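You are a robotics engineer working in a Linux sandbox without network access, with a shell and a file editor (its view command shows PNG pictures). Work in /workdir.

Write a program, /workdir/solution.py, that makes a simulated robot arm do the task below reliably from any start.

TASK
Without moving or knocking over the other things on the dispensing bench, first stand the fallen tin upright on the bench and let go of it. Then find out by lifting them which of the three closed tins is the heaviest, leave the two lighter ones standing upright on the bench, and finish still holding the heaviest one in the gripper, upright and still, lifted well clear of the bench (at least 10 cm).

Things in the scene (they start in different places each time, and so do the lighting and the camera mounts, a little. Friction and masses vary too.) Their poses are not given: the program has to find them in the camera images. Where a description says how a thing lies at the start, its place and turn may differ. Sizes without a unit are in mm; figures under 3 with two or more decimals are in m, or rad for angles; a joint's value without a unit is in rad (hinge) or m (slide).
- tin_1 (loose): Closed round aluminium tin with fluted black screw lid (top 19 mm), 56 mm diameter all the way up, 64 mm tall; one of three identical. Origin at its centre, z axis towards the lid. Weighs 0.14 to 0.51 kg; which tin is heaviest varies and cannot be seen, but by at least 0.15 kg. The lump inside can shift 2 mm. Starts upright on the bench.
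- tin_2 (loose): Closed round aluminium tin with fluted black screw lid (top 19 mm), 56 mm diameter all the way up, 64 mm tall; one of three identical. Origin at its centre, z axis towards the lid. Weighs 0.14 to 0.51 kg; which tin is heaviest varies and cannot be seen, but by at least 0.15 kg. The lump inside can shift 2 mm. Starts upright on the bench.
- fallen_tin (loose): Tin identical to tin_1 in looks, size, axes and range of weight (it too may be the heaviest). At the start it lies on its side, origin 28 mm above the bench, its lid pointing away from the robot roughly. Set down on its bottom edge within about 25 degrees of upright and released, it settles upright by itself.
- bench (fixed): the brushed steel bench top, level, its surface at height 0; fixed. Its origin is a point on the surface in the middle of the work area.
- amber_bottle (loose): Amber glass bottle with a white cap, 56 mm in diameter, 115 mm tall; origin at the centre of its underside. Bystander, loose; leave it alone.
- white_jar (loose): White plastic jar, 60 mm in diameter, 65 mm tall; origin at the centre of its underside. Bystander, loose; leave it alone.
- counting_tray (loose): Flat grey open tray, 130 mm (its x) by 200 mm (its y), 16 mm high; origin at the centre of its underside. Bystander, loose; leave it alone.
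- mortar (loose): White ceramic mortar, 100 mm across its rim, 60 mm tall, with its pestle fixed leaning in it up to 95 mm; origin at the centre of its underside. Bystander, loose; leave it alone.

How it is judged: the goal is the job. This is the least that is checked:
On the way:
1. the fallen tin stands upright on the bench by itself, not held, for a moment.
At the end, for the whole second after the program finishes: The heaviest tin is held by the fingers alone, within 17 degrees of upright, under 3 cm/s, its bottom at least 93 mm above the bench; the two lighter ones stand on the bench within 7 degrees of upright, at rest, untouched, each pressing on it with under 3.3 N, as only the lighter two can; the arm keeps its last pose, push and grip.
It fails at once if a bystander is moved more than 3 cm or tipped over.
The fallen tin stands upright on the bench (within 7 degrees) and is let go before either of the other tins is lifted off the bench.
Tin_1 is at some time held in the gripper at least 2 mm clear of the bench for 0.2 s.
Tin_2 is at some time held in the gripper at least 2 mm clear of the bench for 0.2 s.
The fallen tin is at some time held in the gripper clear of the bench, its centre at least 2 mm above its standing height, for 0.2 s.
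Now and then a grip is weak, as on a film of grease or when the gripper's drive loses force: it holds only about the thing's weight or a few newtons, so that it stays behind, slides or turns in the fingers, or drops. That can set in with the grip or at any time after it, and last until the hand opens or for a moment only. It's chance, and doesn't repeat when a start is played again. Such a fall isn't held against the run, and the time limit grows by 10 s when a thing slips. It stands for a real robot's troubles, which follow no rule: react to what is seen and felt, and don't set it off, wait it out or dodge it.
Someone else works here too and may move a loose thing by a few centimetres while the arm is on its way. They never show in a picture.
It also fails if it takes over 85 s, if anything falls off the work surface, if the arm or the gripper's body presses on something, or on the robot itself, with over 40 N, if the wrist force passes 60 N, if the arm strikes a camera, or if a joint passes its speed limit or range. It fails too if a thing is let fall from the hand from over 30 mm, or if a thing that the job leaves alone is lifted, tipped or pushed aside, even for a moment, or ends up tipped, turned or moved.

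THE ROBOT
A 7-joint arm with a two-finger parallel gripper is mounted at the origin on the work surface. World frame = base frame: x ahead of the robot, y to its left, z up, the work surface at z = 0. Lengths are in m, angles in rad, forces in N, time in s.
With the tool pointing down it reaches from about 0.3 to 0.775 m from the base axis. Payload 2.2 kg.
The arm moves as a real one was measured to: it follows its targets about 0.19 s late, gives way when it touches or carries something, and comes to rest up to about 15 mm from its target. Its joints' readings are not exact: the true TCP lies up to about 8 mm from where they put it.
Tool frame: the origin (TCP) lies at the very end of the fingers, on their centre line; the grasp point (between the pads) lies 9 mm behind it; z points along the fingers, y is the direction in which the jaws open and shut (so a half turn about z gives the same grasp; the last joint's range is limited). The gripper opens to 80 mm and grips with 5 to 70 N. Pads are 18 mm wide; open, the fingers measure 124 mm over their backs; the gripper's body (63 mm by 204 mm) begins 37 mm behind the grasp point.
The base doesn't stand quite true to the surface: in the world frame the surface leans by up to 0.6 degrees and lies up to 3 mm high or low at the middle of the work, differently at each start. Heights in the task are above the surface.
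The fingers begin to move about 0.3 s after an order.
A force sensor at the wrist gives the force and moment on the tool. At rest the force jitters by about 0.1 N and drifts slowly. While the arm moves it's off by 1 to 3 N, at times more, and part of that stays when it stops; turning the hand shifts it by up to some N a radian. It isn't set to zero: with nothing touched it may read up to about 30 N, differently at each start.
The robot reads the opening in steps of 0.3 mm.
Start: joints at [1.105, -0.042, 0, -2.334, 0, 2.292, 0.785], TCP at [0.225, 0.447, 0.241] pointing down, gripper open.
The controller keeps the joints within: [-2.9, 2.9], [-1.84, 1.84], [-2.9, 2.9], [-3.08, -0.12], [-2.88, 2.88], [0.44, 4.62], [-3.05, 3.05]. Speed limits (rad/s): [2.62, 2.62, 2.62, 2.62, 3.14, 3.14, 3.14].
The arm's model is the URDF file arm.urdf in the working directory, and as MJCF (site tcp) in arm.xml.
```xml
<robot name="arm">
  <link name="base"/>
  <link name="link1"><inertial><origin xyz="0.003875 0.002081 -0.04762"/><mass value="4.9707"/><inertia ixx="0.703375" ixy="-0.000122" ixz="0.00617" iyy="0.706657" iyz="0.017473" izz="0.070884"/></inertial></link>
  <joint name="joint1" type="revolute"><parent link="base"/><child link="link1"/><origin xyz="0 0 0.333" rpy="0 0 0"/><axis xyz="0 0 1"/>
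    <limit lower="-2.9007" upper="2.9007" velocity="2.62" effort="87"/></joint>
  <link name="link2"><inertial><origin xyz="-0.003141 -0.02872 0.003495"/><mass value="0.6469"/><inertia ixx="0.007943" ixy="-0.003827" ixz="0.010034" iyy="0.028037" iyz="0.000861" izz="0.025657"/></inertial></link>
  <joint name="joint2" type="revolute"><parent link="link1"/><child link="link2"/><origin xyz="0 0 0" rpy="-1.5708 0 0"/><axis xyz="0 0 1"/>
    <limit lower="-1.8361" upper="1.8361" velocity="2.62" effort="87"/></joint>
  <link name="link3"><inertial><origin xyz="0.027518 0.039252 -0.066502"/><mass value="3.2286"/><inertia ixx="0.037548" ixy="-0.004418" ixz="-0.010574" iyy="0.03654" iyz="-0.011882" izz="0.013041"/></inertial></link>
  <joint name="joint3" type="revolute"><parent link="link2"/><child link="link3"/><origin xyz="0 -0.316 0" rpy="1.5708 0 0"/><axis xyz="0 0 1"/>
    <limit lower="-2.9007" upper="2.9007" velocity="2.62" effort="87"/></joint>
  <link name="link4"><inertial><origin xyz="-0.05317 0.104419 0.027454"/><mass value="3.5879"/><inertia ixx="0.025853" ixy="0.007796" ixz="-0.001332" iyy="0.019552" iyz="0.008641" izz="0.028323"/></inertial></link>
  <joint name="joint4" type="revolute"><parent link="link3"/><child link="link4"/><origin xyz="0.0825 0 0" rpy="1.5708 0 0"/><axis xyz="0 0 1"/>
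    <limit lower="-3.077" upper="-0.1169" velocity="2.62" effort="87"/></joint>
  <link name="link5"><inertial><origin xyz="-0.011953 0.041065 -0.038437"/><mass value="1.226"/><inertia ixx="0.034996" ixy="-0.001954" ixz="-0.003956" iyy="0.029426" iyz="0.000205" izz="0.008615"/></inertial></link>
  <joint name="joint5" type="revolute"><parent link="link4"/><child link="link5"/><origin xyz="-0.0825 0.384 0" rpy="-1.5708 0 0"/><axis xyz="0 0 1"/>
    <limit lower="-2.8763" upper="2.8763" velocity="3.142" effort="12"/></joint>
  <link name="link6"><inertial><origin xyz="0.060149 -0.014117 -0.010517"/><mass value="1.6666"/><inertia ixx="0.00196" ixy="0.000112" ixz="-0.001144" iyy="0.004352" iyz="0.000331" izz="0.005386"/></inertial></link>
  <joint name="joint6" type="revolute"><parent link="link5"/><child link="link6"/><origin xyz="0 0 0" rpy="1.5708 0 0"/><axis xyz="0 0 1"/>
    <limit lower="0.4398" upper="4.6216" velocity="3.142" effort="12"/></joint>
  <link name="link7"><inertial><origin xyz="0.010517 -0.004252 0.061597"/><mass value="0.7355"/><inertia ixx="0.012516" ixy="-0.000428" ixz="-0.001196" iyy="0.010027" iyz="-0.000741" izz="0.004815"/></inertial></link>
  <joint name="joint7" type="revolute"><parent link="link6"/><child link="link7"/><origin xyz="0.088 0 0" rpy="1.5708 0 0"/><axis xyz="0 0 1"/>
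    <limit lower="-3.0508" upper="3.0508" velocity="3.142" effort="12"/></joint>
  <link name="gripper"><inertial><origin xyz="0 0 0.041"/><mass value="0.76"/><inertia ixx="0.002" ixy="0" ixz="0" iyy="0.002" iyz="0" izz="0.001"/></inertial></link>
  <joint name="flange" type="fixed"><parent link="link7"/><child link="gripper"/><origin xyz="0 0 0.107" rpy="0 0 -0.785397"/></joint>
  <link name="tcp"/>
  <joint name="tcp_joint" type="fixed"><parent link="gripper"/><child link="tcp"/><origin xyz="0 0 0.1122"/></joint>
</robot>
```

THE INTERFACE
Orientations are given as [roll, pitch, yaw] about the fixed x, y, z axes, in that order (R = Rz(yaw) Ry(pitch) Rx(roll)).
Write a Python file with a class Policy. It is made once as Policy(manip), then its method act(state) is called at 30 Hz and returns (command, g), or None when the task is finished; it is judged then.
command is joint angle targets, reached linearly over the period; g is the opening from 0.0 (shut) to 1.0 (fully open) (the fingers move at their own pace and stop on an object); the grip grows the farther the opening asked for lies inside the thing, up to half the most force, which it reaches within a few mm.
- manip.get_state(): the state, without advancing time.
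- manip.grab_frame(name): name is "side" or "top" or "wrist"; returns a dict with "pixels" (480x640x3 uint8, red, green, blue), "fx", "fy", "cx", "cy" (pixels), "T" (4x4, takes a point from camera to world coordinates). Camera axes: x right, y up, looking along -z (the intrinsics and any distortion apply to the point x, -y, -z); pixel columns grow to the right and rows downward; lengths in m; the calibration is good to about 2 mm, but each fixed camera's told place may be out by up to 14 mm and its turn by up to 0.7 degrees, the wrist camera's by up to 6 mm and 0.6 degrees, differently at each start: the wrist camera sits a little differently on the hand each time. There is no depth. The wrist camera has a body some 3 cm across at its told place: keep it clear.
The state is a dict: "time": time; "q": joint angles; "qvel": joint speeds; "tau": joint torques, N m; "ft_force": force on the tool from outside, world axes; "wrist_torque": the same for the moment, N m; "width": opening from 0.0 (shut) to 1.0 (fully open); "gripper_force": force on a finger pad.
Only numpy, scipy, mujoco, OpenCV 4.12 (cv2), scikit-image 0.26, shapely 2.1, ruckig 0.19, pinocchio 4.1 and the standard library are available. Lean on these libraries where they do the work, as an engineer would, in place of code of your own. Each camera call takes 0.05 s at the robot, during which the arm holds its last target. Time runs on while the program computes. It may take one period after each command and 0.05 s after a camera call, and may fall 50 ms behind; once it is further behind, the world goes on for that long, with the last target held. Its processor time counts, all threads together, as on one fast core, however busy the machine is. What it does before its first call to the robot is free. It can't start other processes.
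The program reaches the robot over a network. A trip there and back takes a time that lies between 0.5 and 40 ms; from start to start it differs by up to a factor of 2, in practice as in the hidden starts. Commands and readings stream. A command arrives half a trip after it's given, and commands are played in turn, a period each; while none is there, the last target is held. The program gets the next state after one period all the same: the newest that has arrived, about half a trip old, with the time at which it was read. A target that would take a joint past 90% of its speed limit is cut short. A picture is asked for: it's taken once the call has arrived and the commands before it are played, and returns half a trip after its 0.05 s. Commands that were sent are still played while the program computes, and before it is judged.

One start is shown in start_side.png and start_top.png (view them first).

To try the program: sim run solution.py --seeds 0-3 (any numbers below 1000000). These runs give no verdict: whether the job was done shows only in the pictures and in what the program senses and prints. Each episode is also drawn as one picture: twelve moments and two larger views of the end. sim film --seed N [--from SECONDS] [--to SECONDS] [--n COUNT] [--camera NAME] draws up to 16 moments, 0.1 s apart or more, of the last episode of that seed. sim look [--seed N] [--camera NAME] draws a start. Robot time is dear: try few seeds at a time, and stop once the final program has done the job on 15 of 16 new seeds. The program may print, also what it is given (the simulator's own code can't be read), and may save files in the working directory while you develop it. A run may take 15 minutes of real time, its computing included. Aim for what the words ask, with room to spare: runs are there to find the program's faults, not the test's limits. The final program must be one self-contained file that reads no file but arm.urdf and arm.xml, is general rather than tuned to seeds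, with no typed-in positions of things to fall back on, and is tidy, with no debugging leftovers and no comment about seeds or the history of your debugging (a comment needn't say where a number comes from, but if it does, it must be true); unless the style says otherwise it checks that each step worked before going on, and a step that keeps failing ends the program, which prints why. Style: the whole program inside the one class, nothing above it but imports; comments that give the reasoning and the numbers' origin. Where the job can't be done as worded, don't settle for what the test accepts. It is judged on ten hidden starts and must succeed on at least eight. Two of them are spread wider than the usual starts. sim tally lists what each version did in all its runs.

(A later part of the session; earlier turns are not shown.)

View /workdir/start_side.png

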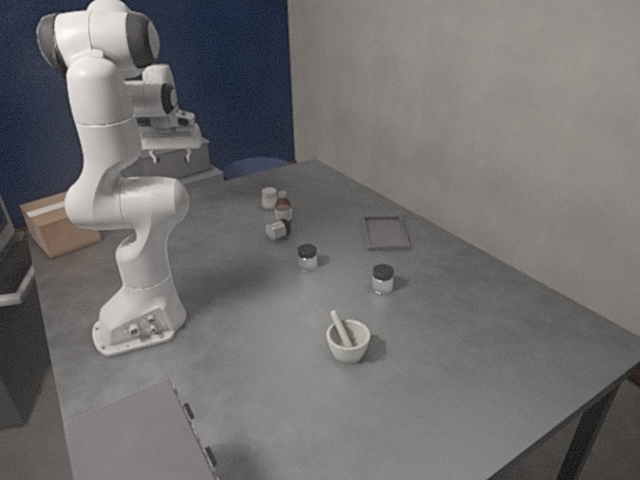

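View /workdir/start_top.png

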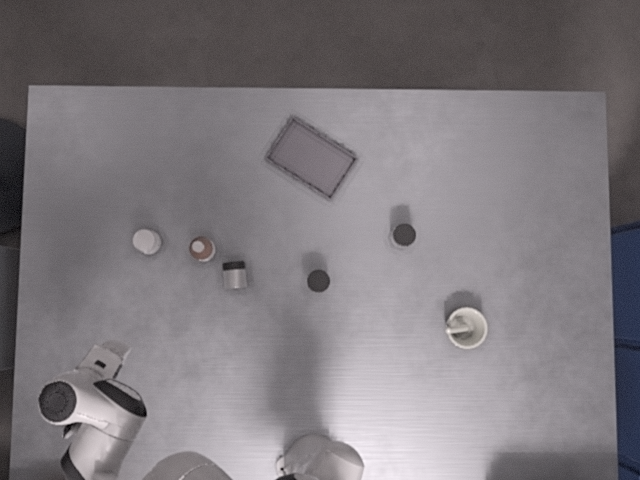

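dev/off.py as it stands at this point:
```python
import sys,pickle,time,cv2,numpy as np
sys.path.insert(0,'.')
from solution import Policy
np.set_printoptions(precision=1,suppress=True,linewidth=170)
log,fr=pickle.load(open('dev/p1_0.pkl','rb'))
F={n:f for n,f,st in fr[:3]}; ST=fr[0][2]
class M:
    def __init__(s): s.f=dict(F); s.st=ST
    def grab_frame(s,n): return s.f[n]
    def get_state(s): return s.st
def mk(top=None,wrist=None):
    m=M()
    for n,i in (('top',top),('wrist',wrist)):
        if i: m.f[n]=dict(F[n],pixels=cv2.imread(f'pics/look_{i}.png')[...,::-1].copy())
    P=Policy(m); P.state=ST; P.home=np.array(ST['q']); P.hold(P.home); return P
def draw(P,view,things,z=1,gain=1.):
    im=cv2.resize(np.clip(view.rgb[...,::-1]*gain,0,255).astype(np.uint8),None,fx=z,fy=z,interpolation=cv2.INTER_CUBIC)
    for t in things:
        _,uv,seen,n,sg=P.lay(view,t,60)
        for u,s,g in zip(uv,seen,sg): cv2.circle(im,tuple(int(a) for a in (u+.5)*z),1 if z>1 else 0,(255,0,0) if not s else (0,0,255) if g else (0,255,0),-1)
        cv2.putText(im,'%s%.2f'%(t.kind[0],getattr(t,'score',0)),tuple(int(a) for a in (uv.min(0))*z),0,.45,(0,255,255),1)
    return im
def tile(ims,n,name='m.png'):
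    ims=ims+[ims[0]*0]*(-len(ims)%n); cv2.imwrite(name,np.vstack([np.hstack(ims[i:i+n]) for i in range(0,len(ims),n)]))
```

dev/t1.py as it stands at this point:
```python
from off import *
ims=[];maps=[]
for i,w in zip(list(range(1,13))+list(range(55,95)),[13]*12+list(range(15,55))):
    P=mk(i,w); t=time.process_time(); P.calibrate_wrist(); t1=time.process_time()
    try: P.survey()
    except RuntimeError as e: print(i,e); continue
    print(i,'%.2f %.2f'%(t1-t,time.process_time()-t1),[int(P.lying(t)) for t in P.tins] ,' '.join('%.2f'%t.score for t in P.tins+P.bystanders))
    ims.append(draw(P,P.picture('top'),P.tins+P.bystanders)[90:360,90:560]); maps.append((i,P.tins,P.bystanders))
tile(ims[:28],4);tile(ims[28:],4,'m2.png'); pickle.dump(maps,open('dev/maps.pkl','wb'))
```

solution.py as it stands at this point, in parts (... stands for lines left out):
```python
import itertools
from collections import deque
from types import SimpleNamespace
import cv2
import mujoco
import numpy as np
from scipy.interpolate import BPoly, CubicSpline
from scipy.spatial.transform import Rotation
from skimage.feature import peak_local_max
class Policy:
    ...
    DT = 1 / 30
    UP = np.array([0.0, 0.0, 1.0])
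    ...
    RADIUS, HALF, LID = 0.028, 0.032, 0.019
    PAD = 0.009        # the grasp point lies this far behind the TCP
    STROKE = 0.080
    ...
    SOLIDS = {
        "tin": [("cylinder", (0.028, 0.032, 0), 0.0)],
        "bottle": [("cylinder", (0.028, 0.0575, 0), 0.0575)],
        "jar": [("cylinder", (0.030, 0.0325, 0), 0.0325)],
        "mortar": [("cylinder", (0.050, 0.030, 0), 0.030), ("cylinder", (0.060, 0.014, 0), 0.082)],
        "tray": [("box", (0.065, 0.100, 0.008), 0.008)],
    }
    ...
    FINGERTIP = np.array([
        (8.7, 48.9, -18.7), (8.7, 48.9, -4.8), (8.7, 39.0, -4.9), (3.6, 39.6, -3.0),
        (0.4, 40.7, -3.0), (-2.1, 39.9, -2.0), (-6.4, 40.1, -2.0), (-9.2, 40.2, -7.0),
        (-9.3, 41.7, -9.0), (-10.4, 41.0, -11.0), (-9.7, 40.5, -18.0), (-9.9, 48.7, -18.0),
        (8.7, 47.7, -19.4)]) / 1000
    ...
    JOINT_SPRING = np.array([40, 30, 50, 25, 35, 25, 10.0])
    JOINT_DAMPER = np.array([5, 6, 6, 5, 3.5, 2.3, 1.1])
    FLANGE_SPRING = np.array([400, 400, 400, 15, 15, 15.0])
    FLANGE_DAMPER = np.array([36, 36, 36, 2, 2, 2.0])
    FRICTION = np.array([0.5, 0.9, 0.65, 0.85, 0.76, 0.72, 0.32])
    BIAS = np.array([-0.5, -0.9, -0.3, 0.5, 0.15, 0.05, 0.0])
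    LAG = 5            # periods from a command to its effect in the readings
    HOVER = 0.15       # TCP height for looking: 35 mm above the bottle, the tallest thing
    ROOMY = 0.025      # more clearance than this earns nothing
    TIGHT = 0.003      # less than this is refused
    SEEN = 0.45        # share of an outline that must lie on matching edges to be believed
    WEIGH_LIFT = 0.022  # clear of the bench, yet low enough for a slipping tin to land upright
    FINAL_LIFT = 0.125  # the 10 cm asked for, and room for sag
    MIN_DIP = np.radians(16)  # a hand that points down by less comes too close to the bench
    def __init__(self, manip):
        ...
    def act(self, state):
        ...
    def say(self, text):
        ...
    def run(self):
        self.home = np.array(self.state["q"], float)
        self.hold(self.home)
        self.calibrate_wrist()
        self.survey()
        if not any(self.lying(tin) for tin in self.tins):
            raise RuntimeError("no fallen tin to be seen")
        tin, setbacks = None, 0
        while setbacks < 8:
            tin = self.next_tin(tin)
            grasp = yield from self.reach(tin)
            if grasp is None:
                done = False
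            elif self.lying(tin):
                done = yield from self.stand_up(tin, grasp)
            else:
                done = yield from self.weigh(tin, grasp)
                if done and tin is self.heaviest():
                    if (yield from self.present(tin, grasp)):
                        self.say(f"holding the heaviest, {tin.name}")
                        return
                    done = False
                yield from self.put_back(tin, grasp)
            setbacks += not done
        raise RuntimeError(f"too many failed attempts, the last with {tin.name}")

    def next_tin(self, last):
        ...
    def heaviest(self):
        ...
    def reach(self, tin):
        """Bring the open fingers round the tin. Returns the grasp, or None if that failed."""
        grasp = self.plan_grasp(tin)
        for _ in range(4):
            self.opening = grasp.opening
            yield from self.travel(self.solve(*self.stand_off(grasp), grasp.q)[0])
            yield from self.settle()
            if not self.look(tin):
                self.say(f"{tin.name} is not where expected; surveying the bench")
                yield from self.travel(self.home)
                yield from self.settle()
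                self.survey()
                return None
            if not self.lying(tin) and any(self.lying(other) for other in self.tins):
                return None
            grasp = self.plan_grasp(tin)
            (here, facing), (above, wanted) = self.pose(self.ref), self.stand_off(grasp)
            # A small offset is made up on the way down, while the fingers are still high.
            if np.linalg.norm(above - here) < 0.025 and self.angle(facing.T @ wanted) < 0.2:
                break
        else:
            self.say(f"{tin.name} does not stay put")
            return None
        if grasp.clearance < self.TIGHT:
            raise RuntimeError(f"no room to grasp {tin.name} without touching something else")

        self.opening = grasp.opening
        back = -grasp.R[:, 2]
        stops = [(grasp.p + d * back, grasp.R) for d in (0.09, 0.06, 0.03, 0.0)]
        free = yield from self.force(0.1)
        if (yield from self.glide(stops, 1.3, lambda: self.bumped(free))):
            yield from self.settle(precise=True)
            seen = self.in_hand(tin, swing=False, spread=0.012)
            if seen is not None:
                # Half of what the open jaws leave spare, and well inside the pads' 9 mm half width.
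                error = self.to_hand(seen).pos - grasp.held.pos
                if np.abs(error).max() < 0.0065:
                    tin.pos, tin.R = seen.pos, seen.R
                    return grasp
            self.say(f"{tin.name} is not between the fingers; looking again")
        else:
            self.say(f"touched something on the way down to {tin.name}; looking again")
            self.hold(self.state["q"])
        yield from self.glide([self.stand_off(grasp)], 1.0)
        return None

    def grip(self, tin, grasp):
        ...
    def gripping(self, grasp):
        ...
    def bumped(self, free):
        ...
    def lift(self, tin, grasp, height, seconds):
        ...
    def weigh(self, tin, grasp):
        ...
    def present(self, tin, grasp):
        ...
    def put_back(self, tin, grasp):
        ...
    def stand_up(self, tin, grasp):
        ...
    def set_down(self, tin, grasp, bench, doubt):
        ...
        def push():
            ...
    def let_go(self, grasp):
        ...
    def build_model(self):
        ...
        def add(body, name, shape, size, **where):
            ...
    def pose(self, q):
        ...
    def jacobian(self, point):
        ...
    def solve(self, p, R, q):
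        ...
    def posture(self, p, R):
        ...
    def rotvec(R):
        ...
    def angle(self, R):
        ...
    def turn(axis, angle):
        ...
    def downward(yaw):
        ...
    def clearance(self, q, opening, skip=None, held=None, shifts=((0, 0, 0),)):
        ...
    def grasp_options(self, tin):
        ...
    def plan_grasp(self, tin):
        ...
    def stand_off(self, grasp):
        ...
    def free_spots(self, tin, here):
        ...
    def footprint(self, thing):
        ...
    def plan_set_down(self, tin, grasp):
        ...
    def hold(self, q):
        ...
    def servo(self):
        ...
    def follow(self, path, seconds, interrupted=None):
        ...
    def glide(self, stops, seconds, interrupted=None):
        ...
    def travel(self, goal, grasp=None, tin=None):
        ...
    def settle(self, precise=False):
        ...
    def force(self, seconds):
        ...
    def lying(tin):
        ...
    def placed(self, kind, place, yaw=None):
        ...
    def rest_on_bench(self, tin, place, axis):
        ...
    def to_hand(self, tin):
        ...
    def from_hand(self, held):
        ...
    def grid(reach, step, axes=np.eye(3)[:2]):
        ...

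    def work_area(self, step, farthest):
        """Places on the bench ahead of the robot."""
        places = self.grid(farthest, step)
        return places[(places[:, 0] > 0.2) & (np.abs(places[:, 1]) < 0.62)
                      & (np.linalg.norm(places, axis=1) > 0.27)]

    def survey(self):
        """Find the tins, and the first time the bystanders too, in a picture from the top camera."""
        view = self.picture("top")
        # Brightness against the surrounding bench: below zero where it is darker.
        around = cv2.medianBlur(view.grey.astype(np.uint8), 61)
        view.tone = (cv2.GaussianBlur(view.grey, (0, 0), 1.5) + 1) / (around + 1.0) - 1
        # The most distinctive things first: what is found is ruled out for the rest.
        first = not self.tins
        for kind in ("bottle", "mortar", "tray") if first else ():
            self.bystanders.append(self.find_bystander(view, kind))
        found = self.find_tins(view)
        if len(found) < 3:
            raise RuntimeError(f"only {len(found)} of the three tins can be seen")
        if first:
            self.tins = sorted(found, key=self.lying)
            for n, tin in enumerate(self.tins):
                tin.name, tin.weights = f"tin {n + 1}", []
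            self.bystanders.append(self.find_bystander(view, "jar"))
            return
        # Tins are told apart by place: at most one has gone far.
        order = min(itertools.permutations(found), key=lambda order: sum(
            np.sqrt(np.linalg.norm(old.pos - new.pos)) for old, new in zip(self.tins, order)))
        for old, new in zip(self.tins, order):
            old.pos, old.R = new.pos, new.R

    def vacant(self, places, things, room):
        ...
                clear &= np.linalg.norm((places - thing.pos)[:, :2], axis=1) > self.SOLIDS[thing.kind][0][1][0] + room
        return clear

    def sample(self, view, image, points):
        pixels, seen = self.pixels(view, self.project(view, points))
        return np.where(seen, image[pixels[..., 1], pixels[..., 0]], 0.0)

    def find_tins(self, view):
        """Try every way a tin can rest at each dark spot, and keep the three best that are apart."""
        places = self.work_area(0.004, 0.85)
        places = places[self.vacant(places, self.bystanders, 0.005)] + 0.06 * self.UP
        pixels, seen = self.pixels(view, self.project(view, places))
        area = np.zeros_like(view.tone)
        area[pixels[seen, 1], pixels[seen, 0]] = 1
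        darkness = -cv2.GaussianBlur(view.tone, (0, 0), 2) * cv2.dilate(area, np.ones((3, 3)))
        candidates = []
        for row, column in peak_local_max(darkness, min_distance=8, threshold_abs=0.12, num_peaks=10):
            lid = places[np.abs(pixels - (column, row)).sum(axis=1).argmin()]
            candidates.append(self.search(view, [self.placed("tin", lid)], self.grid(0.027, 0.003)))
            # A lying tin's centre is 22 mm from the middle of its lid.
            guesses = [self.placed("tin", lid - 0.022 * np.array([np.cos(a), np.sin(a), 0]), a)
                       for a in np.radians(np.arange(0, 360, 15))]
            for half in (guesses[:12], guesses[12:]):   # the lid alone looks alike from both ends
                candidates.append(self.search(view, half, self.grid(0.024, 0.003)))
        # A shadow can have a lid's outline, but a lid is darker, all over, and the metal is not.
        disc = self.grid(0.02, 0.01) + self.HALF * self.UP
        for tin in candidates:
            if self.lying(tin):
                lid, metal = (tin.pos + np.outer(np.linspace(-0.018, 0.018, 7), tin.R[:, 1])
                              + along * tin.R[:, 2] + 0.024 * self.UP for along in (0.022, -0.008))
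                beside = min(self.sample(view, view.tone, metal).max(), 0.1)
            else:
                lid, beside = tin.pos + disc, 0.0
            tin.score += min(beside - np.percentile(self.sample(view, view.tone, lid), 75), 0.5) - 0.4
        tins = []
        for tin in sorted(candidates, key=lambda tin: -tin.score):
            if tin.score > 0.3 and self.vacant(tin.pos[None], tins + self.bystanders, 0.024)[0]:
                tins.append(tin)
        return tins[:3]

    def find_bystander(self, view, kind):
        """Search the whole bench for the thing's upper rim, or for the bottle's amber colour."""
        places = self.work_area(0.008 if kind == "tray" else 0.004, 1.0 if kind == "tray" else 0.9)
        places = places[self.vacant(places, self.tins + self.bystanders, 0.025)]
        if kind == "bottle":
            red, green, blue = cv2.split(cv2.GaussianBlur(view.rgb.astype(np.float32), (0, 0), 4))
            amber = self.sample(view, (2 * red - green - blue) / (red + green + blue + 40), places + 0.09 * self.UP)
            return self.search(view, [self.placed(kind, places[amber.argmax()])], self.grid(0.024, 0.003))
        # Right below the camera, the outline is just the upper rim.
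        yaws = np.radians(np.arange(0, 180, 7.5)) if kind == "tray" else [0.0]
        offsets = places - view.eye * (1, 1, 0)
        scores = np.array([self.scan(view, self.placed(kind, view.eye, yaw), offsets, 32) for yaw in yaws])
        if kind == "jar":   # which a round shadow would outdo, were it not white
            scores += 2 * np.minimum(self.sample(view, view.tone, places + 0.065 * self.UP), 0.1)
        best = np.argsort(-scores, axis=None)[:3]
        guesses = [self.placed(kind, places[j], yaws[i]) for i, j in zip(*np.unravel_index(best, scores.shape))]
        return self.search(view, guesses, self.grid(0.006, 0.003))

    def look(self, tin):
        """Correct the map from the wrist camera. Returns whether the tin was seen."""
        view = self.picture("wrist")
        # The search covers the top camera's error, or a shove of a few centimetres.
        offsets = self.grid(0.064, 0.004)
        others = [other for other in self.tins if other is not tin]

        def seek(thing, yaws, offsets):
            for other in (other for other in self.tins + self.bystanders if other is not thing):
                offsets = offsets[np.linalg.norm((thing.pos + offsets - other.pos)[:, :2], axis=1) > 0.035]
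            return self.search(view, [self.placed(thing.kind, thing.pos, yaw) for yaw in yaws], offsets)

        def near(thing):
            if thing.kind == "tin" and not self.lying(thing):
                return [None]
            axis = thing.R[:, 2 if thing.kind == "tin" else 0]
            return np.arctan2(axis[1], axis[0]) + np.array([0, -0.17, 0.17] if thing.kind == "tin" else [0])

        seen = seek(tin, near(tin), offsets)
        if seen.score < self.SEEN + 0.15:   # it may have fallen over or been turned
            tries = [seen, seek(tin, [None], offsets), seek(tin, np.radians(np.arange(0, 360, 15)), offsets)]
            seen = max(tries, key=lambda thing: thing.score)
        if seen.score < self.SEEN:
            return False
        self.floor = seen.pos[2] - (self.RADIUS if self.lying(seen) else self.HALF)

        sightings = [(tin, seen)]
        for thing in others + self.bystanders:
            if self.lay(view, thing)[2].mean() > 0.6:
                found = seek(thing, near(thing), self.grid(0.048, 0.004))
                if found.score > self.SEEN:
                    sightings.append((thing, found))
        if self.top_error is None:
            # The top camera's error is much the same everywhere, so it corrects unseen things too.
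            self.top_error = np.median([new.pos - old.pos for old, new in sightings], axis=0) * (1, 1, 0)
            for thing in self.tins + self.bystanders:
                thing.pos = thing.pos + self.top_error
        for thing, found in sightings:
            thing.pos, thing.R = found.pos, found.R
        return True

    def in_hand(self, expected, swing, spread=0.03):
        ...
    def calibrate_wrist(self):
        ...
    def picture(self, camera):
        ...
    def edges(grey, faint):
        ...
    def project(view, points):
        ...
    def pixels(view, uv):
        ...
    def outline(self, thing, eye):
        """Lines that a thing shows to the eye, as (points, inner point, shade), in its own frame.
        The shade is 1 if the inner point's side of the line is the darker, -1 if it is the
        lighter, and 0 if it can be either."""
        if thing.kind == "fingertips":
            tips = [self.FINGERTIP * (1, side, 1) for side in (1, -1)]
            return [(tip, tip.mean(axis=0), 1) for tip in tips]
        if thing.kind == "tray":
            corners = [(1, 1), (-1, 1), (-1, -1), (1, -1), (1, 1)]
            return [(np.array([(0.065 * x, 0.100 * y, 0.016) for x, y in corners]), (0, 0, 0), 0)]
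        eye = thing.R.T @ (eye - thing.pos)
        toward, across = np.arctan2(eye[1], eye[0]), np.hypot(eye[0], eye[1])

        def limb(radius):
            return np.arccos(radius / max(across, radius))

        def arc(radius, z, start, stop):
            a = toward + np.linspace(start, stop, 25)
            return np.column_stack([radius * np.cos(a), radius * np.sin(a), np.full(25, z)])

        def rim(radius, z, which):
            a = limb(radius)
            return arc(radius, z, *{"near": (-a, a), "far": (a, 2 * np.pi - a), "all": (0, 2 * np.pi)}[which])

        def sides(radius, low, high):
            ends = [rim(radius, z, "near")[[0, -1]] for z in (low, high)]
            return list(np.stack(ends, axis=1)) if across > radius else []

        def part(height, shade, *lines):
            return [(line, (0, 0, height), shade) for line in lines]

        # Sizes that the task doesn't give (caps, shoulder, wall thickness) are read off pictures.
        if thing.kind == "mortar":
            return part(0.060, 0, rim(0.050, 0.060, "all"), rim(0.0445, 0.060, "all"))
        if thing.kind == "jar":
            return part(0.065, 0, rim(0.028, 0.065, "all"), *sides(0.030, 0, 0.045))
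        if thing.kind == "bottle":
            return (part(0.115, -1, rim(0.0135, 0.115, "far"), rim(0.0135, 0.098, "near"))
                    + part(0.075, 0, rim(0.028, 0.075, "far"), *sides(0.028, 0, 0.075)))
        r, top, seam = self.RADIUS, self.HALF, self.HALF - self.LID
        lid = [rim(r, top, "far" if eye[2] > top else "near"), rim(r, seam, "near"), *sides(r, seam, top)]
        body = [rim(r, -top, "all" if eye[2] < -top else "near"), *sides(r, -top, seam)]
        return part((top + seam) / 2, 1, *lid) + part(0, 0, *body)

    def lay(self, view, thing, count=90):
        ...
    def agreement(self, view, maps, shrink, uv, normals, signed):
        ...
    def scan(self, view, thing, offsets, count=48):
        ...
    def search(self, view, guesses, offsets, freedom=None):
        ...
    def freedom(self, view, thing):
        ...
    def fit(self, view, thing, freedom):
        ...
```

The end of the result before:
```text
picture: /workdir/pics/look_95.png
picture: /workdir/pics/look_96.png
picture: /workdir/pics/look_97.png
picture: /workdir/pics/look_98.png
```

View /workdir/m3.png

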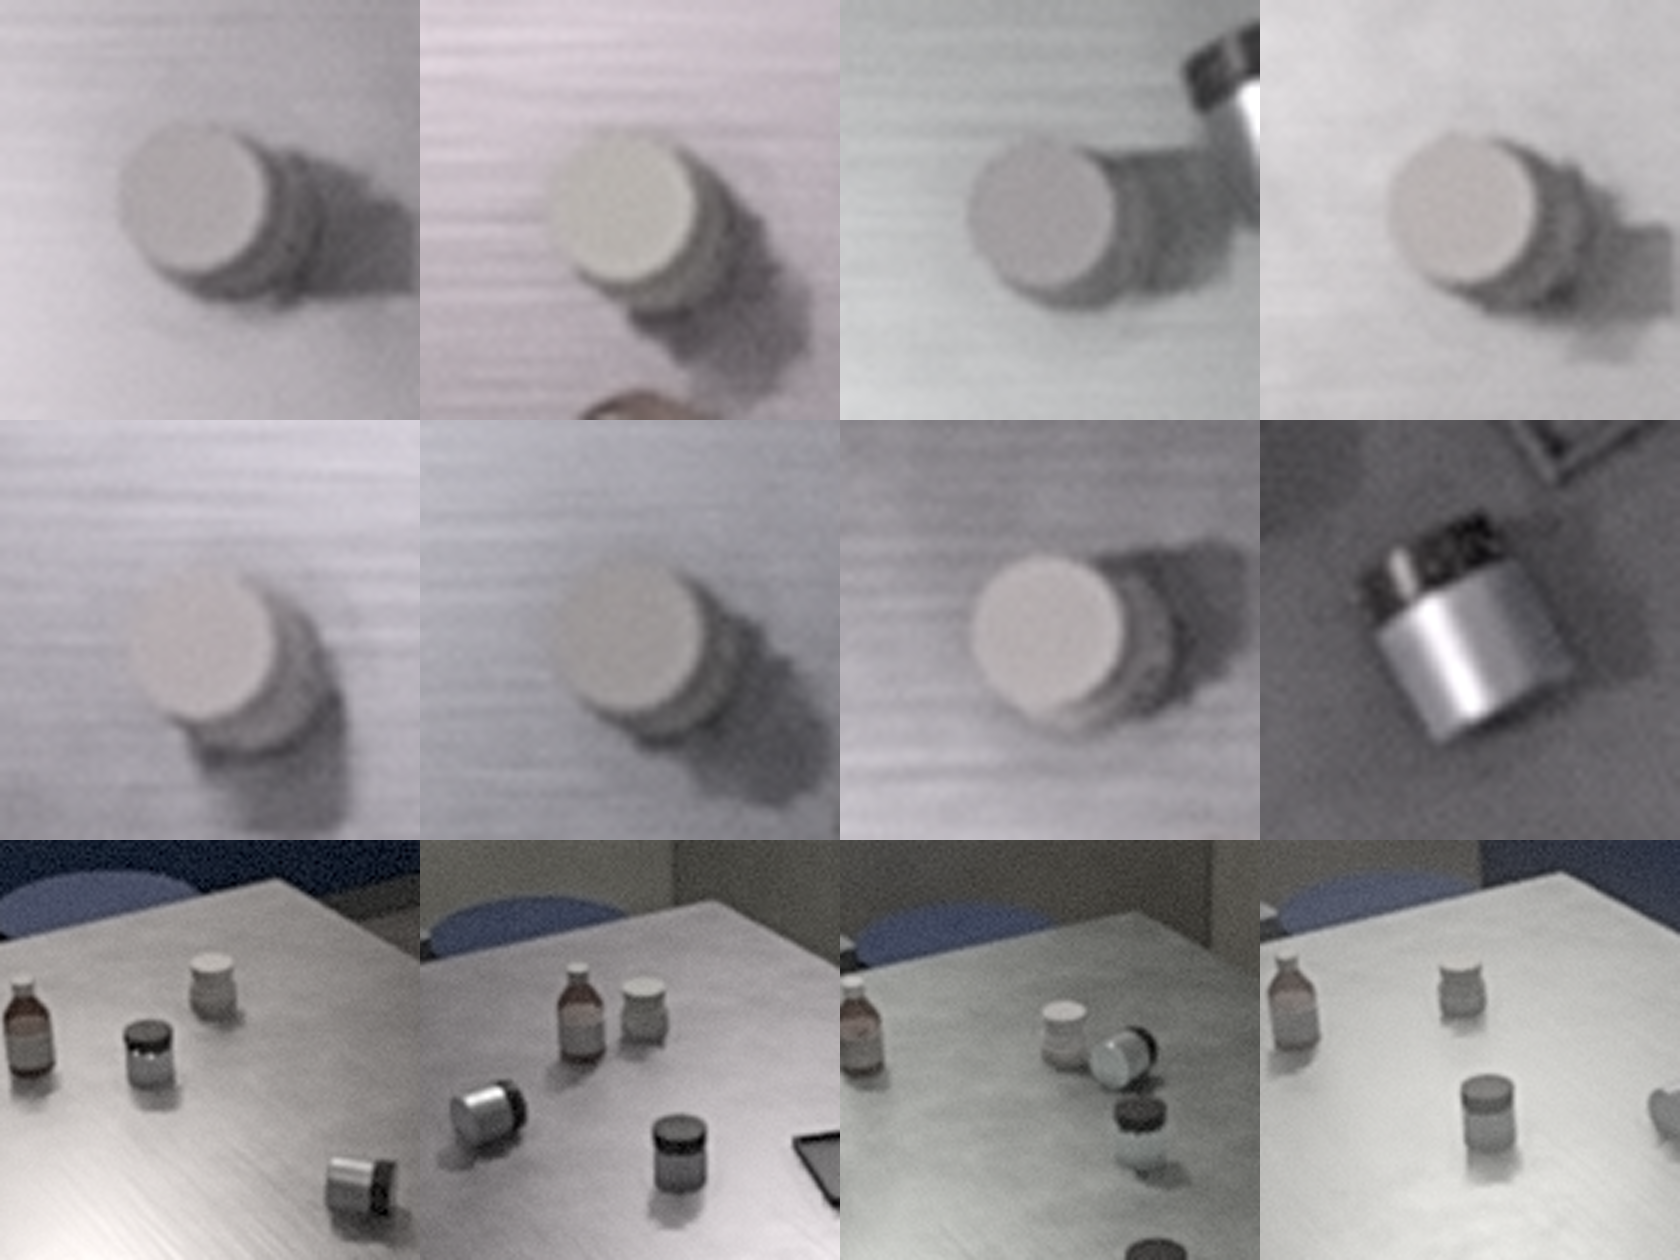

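```bash
cd /workdir; cat > dev/ed.py <<'E'
s=open('solution.py').read()
def between(a,b,new):
    global s
    i=s.index(a); j=s.index(b,i); s=s[:i]+new+s[j:]
def rep(a,b):
    global s
    assert s.count(a)==1,(a,s.count(a)); s=s.replace(a,b)
def save(): open('solution.py','w').write(s)
E
cat > dev/ed2.py <<'E'
from ed import *
rep('''            return part(0.065, 0, rim(0.028, 0.065, "all"), *sides(0.030, 0, 0.045))''',
'''            return (part(0.065, -1, rim(0.0255, 0.065, "near"))
                    + part(0.065, 0, rim(0.0255, 0.065, "far"), *sides(0.030, 0.005, 0.04)))''')
between('        if kind == "jar":   # which','    def look(self, tin):','''        fits = []
        for _ in range(12 if kind == "jar" else 2):   # the jar is faint, and has many rivals
            i, j = np.unravel_index(scores.argmax(), scores.shape)
            scores[:, np.linalg.norm(places - places[j], axis=1) < 0.015] = -1
            fits.append(self.search(view, [self.placed(kind, places[j], yaws[i])], self.grid(0.006, 0.003)))
            if kind == "jar":   # white, so never much darker than the bench, as a round shadow is
                fits[-1].score += min(self.sample(view, view.tone, fits[-1].pos + 0.065 * self.UP), 0.1)
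        return max(fits, key=lambda thing: thing.score)

''')
between('    def survey(self):','        # Tins are told apart','''    def survey(self, empty=None):
        """Map the bench from the top camera. `empty` is a place known to hold no tin."""
        view = self.picture("top")
        # Brightness against the surrounding bench: below zero where it is darker.
        around = cv2.medianBlur(view.grey.astype(np.uint8), 61)
        view.tone = (cv2.GaussianBlur(view.grey, (0, 0), 1.5) + 1) / (around + 1.0) - 1
        # The most distinctive things first: what is found is ruled out for the rest.
        self.bystanders = []
        for kind in ("bottle", "mortar", "tray"):
            self.bystanders.append(self.find_bystander(view, kind, self.bystanders))
        found = self.find_tins(view, empty)
        if len(found) < 3:
            raise RuntimeError(f"only {len(found)} of the three tins can be seen")
        self.bystanders.append(self.find_bystander(view, "jar", self.bystanders + found))
        if not self.tins:
            self.tins = sorted(found, key=self.lying)
            for n, tin in enumerate(self.tins):
                tin.name, tin.weights = f"tin {n + 1}", []
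''')
rep('def find_tins(self, view):','def find_tins(self, view, empty):')
rep('def find_bystander(self, view, kind):','def find_bystander(self, view, kind, known):')
rep('self.vacant(places, self.tins + self.bystanders, 0.025)','self.vacant(places, known, 0.025)')
rep('''            if tin.score > 0.3 and self.vacant(tin.pos[None], tins + self.bystanders, 0.024)[0]:
''','''            ruled_out = empty is not None and np.linalg.norm((tin.pos - empty)[:2]) < 0.03
            if tin.score > 0.3 and not ruled_out and self.vacant(tin.pos[None], tins + self.bystanders, 0.022)[0]:
''')
rep('                self.survey()\n','                self.survey(empty=tin.pos)\n')
# a glint may cross the lid of a lying tin
rep('np.percentile(self.sample(view, view.tone, lid), 75)','np.percentile(self.sample(view, view.tone, lid), 60)')
save()
E
PYTHONPATH=dev python dev/ed2.py; OMP_NUM_THREADS=1 python dev/t1.py | awk '{printf "%s:%s,%s,%s  ", $1,$3,$9,$13} END{print ""}'
cat > dev/t3.py <<'E'
from off import *
import cProfile,pstats
P=mk(80,13);P.calibrate_wrist()
o=P.search
def s(*a,**k):
    r=o(*a,**k)
    if r.kind=='tin': print(a[1][0].pos*1e3,r.pos*1e3,P.lying(r),round(r.score,2))
    return r
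P.search=s
cProfile.run('P.survey()','/tmp/p');pstats.Stats('/tmp/p').sort_stats('tottime').print_stats(8)
print([(t.pos*1e3,t.score) for t in P.tins+P.bystanders])
E
python dev/t3.py
```

```text
1:1.87,0.91,0.94  2:1.96,0.84,0.97  3:1.92,0.93,0.72  4:1.98,1.00,0.73  5:1.85,0.80,0.86  6:1.79,0.83,0.96  7:1.91,0.86,0.96  8:1.83,1.01,0.96  9:1.79,0.83,0.85  10:1.83,0.88,0.86  11:1.88,0.80,1.00  12:1.85,0.95,0.97  55:1.84,0.92,0.82  56:1.91,0.75,0.62  57:1.87,0.93,0.94  58:1.95,0.93,0.84  59:1.86,0.87,0.90  60:1.95,0.79,1.02  61:1.88,0.89,0.89  62:1.95,0.93,0.85  63:1.74,0.86,0.90  64:1.77,0.95,0.94  65:1.90,0.84,0.70  66:1.89,0.93,0.94  67:1.95,0.91,0.65  68:1.82,0.88,0.91  69:1.79,0.84,0.94  70:1.91,0.89,0.89  71:1.88,0.82,0.84  72:1.88,0.97,0.71  73:1.96,0.91,0.82  74:1.90,0.88,0.97  75:1.88,0.86,0.71  76:1.76,0.89,1.03  77:1.83,0.92,0.88  78:1.89,0.87,0.98  79:1.80,0.91,0.96  80:1.87,0.68,0.93  81:1.84,0.82,0.81  82:1.92,0.85,0.82  83:1.89,0.81,0.96  84:1.85,0.98,0.98  85:1.88,0.99,0.72  86:1.87,0.91,0.99  87:1.86,0.78,0.73  88:1.94,0.87,0.86  89:1.93,0.94,0.88  90:1.92,0.91,0.99  91:1.85,0.85,0.89  92:1.88,0.92,0.98  93:1.82,0.88,0.84  94:1.94,0.92,0.91  
[ 644. -220.   32.] [ 633.8 -210.8   32. ] False 0.93
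[ 622. -220.   28.] [ 640.7 -250.1   28. ] True 0.56
[ 666. -220.   28.] [ 629.5 -206.4   28. ] True 0.53
[620.  64.  32.] [612.4  71.3  32. ] False 0.89
[598.  64.  28.] [605.5  66.   28. ] True 0.5
[642.  64.  28.] [649.4  71.4  28. ] True 0.5
[584. -48.  32.] [571.1 -66.1  32. ] False 0.45
[562. -48.  28.] [560.1 -44.6  28. ] True 0.76
[606. -48.  28.] [602.8 -23.2  28. ] True 0.57
[448. 320.  32.] [455.8 320.5  32. ] False 0.67
[426. 320.  28.] [455.8 300.2  28. ] True 0.52
[470. 320.  28.] [451.2 358.5  28. ] True 0.65
[548. 376.  32.] [559.9 381.9  32. ] False 0.51
[526. 376.  28.] [549.5 388.2  28. ] True 0.47
[570. 376.  28.] [554.8 418.5  28. ] True 0.69
[764.  20.  32.] [768.9  -5.8  32. ] False 0.28
[742.  20.  28.] [762.8  -4.5  28. ] True 0.47
[786.  20.  28.] [736.9  34.7  28. ] True 0.41
[556. -84.  32.] [556.2 -80.3  32. ] False 0.5
[534. -84.  28.] [581.2 -96.   28. ] True 0.43
[578. -84.  28.] [559.9 -44.8  28. ] True 0.57
[ 392. -536.   32.] [ 402.  -555.4   32. ] False 0.25
[ 370. -536.   28.] [ 386.1 -573.2   28. ] True 0.37
[ 414. -536.   28.] [ 417.5 -541.6   28. ] True 0.29
[664. -44.  32.] [666.6 -18.7  32. ] False 0.15
[642. -44.  28.] [658.7 -74.9  28. ] True 0.45
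[686. -44.  28.] [636.3 -33.3  28. ] True 0.47
[ 448. -536.   32.] [ 442.8 -554.5   32. ] False 0.3
[ 426. -536.   28.] [ 462.4 -565.9   28. ] True 0.36
[ 470. -536.   28.] [ 484.3 -551.    28. ] True 0.37
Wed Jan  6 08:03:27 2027    /tmp/p

         261482 function calls (261302 primitive calls) in 1.890 seconds

   Ordered by: internal time
   List reduced from 308 to 8 due to restriction <8>

   ncalls  tottime  percall  cumtime  percall filename:lineno(function)
     2855    0.510    0.000    0.535    0.000 /workdir/solution.py:941(project)
     2420    0.321    0.000    0.321    0.000 {method 'reduce' of 'numpy.ufunc' objects}
      387    0.202    0.001    0.732    0.002 /workdir/solution.py:1019(agreement)
      293    0.176    0.001    1.523    0.005 /workdir/solution.py:1026(scan)
     1026    0.131    0.000    0.524    0.001 /workdir/solution.py:946(pixels)
     9113    0.038    0.000    0.038    0.000 {method 'astype' of 'numpy.ndarray' objects}
      575    0.034    0.000    0.230    0.000 /workdir/solution.py:998(lay)


[(array([ 633.8, -210.8,   32. ]), np.float64(1.0334469265407986)), (array([612.4,  71.3,  32. ]), np.float64(0.9670338133852459)), (array([560.1, -44.6,  28. ]), np.float64(0.6835823653410934)), (array([449.1, 364. ,   0. ]), np.float64(0.9344720628526476)), (array([ 421.3, -481.6,    0. ]), np.float64(0.7206821017795139)), (array([729.4, -86.9,   0. ]), np.float64(0.6930202907986112)), (array([551.6, 424.8,   0. ]), np.float64(0.9331121656629774))]
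```

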